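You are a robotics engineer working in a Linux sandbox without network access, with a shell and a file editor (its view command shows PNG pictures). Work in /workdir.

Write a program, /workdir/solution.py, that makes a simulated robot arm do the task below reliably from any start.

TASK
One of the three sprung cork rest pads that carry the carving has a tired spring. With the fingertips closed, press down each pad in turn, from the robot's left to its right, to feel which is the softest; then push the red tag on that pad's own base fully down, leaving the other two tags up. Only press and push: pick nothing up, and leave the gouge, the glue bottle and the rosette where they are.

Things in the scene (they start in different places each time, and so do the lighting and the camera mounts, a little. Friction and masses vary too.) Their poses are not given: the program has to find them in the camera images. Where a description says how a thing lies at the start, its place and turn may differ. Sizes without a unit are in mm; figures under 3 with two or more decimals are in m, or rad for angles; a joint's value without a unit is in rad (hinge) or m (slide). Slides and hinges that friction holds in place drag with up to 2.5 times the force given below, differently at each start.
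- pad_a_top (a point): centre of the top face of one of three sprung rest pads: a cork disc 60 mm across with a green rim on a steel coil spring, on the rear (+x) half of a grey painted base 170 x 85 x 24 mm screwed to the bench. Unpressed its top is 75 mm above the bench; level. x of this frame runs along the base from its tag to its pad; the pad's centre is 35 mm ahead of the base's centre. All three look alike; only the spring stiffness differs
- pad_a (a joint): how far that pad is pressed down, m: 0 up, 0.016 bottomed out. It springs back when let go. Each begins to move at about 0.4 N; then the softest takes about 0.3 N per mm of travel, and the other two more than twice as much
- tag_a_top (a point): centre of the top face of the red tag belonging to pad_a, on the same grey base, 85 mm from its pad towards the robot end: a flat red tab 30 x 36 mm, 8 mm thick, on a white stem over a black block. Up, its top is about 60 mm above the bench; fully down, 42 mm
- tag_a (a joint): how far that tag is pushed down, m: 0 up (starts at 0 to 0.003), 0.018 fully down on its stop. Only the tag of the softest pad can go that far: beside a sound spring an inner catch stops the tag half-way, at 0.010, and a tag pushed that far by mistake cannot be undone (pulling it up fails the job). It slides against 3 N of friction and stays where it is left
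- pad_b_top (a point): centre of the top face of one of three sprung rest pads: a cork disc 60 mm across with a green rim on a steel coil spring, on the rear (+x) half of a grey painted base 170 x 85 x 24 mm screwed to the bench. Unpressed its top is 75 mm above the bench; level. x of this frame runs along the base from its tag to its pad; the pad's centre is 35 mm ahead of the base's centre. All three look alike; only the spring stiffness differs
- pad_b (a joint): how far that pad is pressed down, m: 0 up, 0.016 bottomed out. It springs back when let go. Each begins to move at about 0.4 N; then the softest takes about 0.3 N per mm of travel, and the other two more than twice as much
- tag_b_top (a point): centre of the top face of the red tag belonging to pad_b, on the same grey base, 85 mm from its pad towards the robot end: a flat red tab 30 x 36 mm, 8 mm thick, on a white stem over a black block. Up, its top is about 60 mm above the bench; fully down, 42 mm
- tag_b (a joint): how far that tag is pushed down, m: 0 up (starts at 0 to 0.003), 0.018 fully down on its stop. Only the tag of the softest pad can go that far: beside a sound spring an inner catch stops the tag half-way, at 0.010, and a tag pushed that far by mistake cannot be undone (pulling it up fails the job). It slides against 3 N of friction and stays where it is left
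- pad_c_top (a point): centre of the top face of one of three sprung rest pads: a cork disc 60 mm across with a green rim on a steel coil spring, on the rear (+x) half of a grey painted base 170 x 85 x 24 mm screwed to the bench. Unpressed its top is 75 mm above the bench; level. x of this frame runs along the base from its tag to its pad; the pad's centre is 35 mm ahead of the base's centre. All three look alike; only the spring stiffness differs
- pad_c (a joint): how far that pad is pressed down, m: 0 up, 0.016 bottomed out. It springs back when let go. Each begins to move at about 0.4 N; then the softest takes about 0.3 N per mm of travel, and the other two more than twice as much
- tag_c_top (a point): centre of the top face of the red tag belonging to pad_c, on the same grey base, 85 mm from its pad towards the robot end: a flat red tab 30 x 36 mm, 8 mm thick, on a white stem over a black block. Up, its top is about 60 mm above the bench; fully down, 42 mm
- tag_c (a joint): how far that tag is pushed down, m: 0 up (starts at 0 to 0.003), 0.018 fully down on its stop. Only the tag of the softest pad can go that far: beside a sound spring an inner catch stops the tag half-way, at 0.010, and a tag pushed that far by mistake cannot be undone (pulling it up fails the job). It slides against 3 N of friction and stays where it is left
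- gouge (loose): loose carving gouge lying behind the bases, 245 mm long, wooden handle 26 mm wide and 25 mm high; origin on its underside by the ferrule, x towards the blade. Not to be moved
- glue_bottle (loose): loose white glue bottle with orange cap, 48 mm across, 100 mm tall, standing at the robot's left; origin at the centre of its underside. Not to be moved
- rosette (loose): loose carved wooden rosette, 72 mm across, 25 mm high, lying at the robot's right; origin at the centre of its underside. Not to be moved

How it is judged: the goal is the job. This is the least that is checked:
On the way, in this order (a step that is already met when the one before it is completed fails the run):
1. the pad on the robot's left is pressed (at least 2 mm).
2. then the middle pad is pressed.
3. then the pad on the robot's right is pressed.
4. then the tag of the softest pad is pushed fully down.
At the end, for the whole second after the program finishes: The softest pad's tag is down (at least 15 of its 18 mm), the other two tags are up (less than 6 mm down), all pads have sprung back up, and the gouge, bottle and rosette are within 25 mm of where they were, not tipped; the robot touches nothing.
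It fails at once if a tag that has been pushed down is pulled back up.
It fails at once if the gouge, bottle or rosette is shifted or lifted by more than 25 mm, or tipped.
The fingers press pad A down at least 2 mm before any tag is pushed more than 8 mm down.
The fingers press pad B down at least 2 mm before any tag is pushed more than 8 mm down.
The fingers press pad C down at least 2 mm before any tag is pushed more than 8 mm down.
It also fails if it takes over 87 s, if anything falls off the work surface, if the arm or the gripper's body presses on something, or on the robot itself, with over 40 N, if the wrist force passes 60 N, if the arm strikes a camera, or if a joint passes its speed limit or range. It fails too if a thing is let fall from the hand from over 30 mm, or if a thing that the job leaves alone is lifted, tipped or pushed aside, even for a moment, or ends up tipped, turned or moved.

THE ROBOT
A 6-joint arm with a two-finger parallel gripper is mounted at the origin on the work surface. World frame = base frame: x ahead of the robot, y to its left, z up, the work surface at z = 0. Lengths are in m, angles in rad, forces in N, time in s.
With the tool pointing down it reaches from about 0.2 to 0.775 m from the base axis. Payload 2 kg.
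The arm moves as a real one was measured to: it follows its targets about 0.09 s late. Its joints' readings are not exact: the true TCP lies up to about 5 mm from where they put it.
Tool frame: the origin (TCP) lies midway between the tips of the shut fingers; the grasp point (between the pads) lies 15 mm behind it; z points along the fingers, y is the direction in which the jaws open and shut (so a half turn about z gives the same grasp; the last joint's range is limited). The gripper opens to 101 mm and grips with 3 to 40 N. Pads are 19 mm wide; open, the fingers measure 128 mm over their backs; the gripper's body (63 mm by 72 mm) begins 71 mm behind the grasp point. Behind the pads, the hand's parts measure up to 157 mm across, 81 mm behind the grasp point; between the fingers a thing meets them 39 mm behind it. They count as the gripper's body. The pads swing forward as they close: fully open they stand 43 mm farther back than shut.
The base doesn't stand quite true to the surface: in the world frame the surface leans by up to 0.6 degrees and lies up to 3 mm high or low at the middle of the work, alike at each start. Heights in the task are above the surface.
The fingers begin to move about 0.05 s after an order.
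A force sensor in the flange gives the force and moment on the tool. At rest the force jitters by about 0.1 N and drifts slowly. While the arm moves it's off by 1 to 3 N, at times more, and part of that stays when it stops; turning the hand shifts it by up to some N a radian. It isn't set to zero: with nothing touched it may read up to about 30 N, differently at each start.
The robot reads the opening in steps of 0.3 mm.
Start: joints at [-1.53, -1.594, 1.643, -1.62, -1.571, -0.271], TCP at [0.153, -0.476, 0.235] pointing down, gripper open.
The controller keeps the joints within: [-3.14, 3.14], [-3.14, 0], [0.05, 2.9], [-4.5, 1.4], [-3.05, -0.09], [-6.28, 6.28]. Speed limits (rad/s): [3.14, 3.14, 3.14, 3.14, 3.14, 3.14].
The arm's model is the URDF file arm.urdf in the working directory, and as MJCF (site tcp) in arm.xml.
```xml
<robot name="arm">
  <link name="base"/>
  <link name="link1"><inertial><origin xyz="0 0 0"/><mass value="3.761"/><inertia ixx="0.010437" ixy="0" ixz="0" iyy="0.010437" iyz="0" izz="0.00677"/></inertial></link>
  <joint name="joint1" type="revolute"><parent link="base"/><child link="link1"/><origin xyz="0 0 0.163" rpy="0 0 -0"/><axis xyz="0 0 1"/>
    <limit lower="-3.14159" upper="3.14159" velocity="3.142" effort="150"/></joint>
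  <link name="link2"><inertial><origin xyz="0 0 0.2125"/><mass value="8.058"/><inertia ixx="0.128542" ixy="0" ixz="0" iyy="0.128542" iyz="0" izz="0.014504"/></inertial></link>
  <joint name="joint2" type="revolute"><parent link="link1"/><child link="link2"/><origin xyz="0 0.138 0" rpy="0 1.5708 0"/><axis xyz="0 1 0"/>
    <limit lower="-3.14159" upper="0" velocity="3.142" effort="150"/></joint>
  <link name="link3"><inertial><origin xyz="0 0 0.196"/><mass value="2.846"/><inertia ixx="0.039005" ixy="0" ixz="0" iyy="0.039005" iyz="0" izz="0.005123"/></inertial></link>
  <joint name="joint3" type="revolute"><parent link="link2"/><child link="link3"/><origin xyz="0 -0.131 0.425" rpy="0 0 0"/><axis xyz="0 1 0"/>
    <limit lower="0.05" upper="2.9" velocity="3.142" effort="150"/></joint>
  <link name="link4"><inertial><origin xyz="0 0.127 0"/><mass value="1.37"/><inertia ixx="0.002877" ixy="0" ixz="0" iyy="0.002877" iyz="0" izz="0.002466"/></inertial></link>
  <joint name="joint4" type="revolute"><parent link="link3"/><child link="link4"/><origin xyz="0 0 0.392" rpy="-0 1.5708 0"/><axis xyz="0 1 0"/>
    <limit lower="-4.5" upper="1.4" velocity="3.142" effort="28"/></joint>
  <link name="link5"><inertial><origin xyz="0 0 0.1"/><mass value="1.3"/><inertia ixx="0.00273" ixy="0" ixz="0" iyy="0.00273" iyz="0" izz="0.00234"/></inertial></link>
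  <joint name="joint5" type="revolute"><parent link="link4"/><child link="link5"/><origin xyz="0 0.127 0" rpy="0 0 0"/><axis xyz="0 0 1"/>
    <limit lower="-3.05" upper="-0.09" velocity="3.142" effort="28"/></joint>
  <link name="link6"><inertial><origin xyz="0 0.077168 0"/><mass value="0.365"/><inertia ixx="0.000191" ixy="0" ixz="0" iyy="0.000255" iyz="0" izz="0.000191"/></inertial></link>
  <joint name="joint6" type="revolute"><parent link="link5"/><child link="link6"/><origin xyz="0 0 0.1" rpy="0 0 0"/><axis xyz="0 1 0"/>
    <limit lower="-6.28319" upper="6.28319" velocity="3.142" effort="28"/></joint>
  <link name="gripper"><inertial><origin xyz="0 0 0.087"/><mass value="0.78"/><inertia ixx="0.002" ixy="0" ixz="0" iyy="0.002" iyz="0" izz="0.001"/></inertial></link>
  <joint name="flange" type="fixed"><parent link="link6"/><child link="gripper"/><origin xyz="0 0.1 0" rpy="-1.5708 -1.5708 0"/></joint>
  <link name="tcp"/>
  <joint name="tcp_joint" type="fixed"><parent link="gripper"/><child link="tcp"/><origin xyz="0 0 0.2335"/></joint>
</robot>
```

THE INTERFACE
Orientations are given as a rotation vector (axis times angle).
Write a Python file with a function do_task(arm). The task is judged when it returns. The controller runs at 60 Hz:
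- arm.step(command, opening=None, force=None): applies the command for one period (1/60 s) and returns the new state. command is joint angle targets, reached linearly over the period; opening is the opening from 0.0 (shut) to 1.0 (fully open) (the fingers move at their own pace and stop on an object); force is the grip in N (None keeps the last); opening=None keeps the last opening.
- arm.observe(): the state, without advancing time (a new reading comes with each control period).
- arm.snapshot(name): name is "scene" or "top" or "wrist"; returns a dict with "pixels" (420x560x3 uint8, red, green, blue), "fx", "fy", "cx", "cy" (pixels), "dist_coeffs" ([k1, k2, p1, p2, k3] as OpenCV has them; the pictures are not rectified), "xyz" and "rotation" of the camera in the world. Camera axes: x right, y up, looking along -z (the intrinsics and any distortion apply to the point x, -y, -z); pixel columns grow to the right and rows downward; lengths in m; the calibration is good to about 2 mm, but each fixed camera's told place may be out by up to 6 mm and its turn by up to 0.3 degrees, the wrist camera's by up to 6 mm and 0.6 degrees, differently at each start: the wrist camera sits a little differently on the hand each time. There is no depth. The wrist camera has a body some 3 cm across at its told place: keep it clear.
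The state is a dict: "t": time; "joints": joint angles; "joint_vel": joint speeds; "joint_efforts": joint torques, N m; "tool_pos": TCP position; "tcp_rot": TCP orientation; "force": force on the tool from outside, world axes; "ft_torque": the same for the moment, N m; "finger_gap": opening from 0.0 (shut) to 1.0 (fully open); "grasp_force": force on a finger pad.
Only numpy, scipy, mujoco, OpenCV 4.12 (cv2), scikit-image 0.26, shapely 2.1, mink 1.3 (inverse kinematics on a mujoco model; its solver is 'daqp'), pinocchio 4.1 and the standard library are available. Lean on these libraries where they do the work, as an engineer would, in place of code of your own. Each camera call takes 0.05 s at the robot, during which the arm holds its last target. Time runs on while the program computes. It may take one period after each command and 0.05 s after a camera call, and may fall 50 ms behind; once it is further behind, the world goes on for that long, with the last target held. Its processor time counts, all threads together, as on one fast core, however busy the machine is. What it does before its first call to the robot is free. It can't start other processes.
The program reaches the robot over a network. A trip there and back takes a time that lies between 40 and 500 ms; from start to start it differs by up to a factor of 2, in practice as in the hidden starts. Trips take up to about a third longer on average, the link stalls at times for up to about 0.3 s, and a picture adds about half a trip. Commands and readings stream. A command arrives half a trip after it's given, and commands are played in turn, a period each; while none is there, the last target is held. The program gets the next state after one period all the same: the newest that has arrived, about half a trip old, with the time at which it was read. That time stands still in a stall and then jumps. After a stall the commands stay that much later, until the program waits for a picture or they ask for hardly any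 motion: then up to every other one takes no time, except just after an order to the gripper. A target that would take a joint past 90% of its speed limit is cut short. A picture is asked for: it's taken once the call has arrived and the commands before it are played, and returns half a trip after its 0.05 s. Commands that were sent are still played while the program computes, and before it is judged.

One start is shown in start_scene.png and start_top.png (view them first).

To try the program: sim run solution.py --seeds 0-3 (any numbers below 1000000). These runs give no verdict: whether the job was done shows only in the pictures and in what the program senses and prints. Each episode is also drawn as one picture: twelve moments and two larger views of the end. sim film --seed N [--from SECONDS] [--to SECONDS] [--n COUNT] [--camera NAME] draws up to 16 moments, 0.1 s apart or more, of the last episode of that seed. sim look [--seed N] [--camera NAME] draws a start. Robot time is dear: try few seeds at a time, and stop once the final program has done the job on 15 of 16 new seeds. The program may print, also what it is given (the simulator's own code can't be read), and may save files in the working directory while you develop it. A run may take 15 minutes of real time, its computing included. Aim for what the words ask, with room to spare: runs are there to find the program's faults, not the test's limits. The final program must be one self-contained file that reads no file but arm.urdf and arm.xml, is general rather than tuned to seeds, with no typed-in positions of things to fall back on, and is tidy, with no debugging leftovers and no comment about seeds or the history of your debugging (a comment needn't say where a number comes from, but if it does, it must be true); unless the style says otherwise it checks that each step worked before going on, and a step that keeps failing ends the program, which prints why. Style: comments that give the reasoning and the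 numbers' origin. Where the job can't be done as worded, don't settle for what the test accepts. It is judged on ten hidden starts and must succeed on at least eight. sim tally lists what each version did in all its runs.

View /workdir/start_scene.png

View /workdir/start_top.png

```bash
cd /workdir; ls -la; cat arm.xml; sim --help; sim run --help; sim look --help; nproc
```

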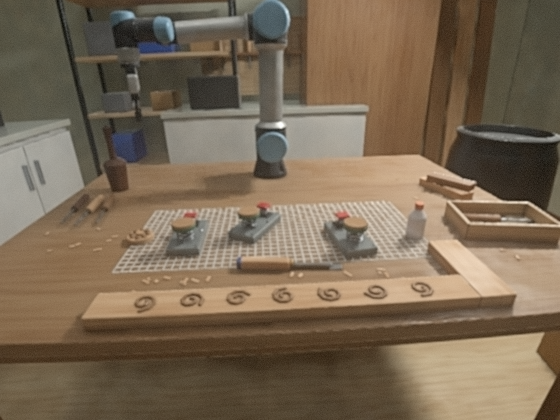

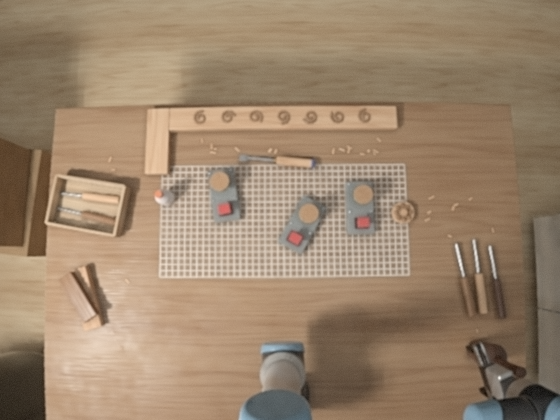

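```text
total 644
drwxr-xr-x  3 agent agent   4096 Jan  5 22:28 .
drwxr-xr-x 23 root  root    4096 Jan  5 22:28 ..
-rw-r--r--  1 agent agent   2854 Jan  1  1970 arm.urdf
-rw-r--r--  1 agent agent   1909 Jan  1  1970 arm.xml
drwxr-xr-x  2 agent agent   4096 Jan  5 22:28 pics
-rw-r--r--  1 agent agent 332679 Jan  1  1970 start_scene.png
-rw-r--r--  1 agent agent 299260 Jan  1  1970 start_top.png
<mujoco model="arm">
  <compiler angle="radian" eulerseq="XYZ"/>
  <worldbody>
    <body name="link1" pos="0 0 0.163" euler="0 0 -0">
      <joint name="joint1" axis="0 0 1" range="-3.14159 3.14159" armature="2.91"/>
      <inertial pos="0 0 0" mass="3.761" fullinertia="0.010437 0.010437 0.00677 0 0 0"/>
      <body name="link2" pos="0 0.138 0" euler="0 1.5708 0">
        <joint name="joint2" axis="0 1 0" range="-3.14159 0" armature="2.91"/>
        <inertial pos="0 0 0.2125" mass="8.058" fullinertia="0.128542 0.128542 0.014504 0 0 0"/>
        <body name="link3" pos="0 -0.131 0.425" euler="0 0 0">
          <joint name="joint3" axis="0 1 0" range="0.05 2.9" armature="2.58"/>
          <inertial pos="0 0 0.196" mass="2.846" fullinertia="0.039005 0.039005 0.005123 0 0 0"/>
          <body name="link4" pos="0 0 0.392" euler="-0 1.5708 0">
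            <joint name="joint4" axis="0 1 0" range="-4.5 1.4" armature="0.302"/>
            <inertial pos="0 0.127 0" mass="1.37" fullinertia="0.002877 0.002877 0.002466 0 0 0"/>
            <body name="link5" pos="0 0.127 0" euler="0 0 0">
              <joint name="joint5" axis="0 0 1" range="-3.05 -0.09" armature="0.297"/>
              <inertial pos="0 0 0.1" mass="1.3" fullinertia="0.00273 0.00273 0.00234 0 0 0"/>
              <body name="link6" pos="0 0 0.1" euler="0 0 0">
                <joint name="joint6" axis="0 1 0" range="-6.28319 6.28319" armature="0.292"/>
                <inertial pos="0 0.077168 0" mass="0.365" fullinertia="0.000191 0.000255 0.000191 0 0 0"/>
                <body name="gripper" pos="0 0.1 0" euler="-1.5708 -1.5708 0">
                  <inertial pos="0 0 0.087" mass="0.78" diaginertia="0.002 0.002 0.001"/>
                  <site name="tcp" pos="0 0 0.2335"/>
                </body>
              </body>
            </body>
          </body>
        </body>
      </body>
    </body>
  </worldbody>
</mujoco>usage: sim [-h] {run,look,film,tally} ...

positional arguments:
  {run,look,film,tally}

options:
  -h, --help            show this help message and exit
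usage: sim run [-h] [--seeds SEEDS] [--film] program

positional arguments:
  program

options:
  -h, --help     show this help message and exit
  --seeds SEEDS
  --film
usage: sim look [-h] [--seed SEED] [--camera CAMERA]

options:
  -h, --help       show this help message and exit
  --seed SEED
  --camera CAMERA
4
```

```bash
cd /workdir; for s in 1 2 3 4 5 6; do sim look --seed $s --camera top; done; sim look --seed 1 --camera wrist; ls pics
```

```text
picture: /workdir/pics/look_1.png
picture: /workdir/pics/look_2.png
picture: /workdir/pics/look_3.png
picture: /workdir/pics/look_4.png
picture: /workdir/pics/look_5.png
picture: /workdir/pics/look_6.png
picture: /workdir/pics/look_7.png
look_1.png
look_2.png
look_3.png
look_4.png
look_5.png
look_6.png
look_7.png
```

```bash
cd /workdir; python3 -c "
import cv2,numpy as np
I=[cv2.imread(f'pics/look_{i}.png') for i in range(1,8)]
print([i.shape for i in I])
cv2.imwrite('m.png',np.vstack([np.hstack(I[:3]),np.hstack(I[3:6])]))"
```

View /workdir/m.png

View /workdir/pics/look_7.png

```text
[(420, 560, 3), (420, 560, 3), (420, 560, 3), (420, 560, 3), (420, 560, 3), (420, 560, 3), (420, 560, 3)]
```

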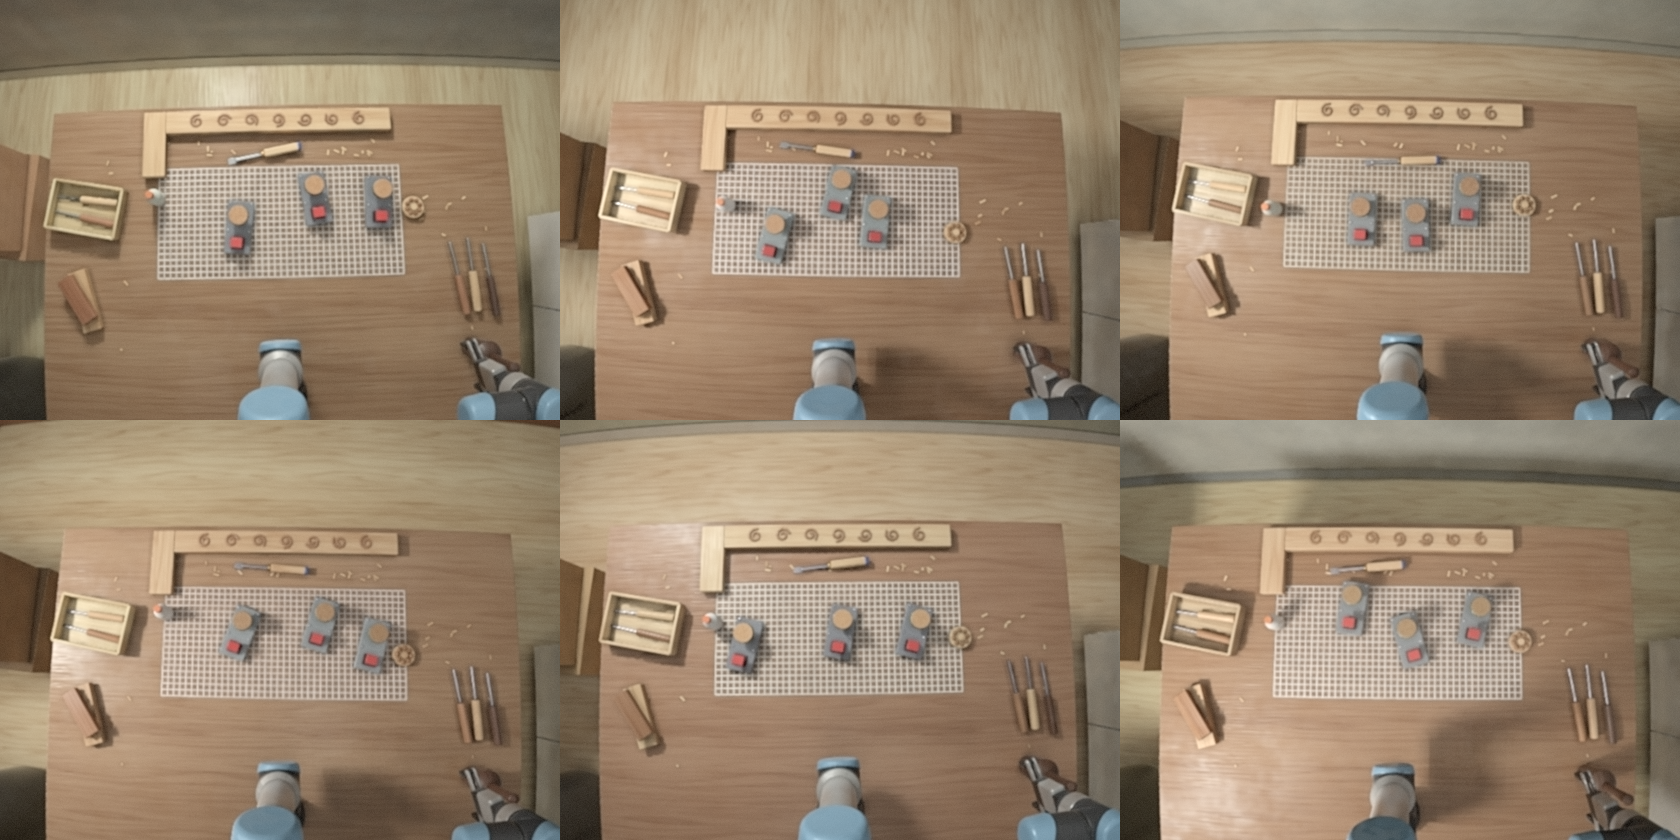

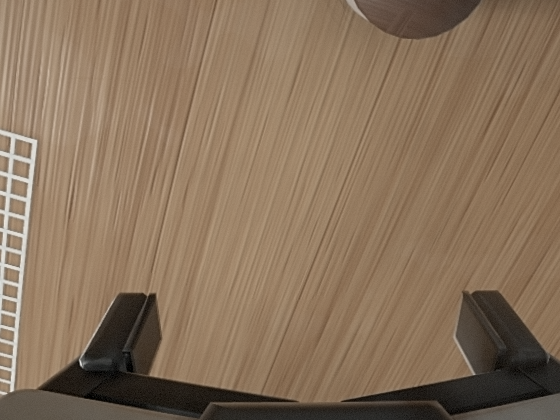

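```bash
cd /workdir; mkdir -p dev; cat > dev/cap.py <<'E'
import pickle,numpy as np,time
def do_task(arm):
    d={n:arm.snapshot(n) for n in('top','scene','wrist')}
    s=arm.observe();print(s)
    for n in d: print(n,{k:v for k,v in d[n].items() if k!='pixels'})
    d['s']=s
    pickle.dump(d,open('dev/cap0.pkl','wb'))
E
sim run dev/cap.py --seeds 0; ls dev; python3 -c "
import cv2,numpy as np
I=[cv2.resize(cv2.imread(f'pics/look_{i}.png')[140:290,135:435],None,fx=3,fy=3,interpolation=cv2.INTER_CUBIC) for i in (1,4,5,6)]
cv2.imwrite('m.png',np.vstack([np.hstack(I[:2]),np.hstack(I[2:])]))"
```

View /workdir/m.png

```text
seed 0: ran (2.28 s)
  peaks (forces smoothed over 0.04 s; joint_speed as a share of its limit): {'wrist_N': 0.03, 'joint_speed': 0.0}
  printed:
    {'t': 0.8833, 'joints': array([-1.5303  , -1.5939  ,  1.6434  , -1.6203  , -1.5708  , -0.271296]), 'joint_vel': array([-0.00215489,  0.00056101,  0.00010299, -0.00158855, -0.00093501,
           -0.00219358]), 'joint_efforts': array([ 9.59318529e-02, -2.14487926e+01, -2.25114050e+01, -2.40056233e+00,
           -3.23459691e-03,  1.85475697e-03]), 'tool_pos': array([ 0.15339078, -0.47588298,  0.23499387]), 'tcp_rot': array([ 2.53941052e+00, -1.84958541e+00, -9.39550614e-07]), 'force': array([  5.66808775,  10.63759889, -17.6401906 ]), 'ft_torque': array([ 0.36091666, -0.03227332,  0.10439543]), 'grasp_force': 0.0, 'finger_gap': 1.0}
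    top {'fx': 378.17697541671026, 'fy': 378.17697541671026, 'cx': 281.80472200664633, 'cy': 207.25561462272353, 'dist_coeffs': array([-0.10821899,  0.        ,  0.        ,  0.        ,  0.        ]), 'xyz': array([ 0.46806159, -0.00625556,  1.20926355]), 'rotation': array([ 0.07711812, -0.08590431, -1.57631193])}
    scene {'fx': 321.20616218712104, 'fy': 321.20616218712104, 'cx': 276.84534594300953, 'cy': 213.11735442551418, 'dist_coeffs': array([-0.04689497,  0.        ,  0.        ,  0.        ,  0.        ]), 'xyz': array([ 1.35766863, -0.04302813,  0.4318315 ]), 'rotation': array([0.90446044, 0.85176549, 1.33811244])}
    wrist {'fx': 461.7959153295381, 'fy': 461.7959153295381, 'cx': 280.50400581920417, 'cy': 214.78277948768624, 'dist_coeffs': array([-0.06522618,  0.        ,  0.        ,  0.        ,  0.        ]), 'xyz': array([ 0.19427822, -0.55690196,  0.40794029]), 'rotation': array([-0.09101292,  0.57482067, -2.77562257])}
1 run
cap.py
cap0.pkl
```

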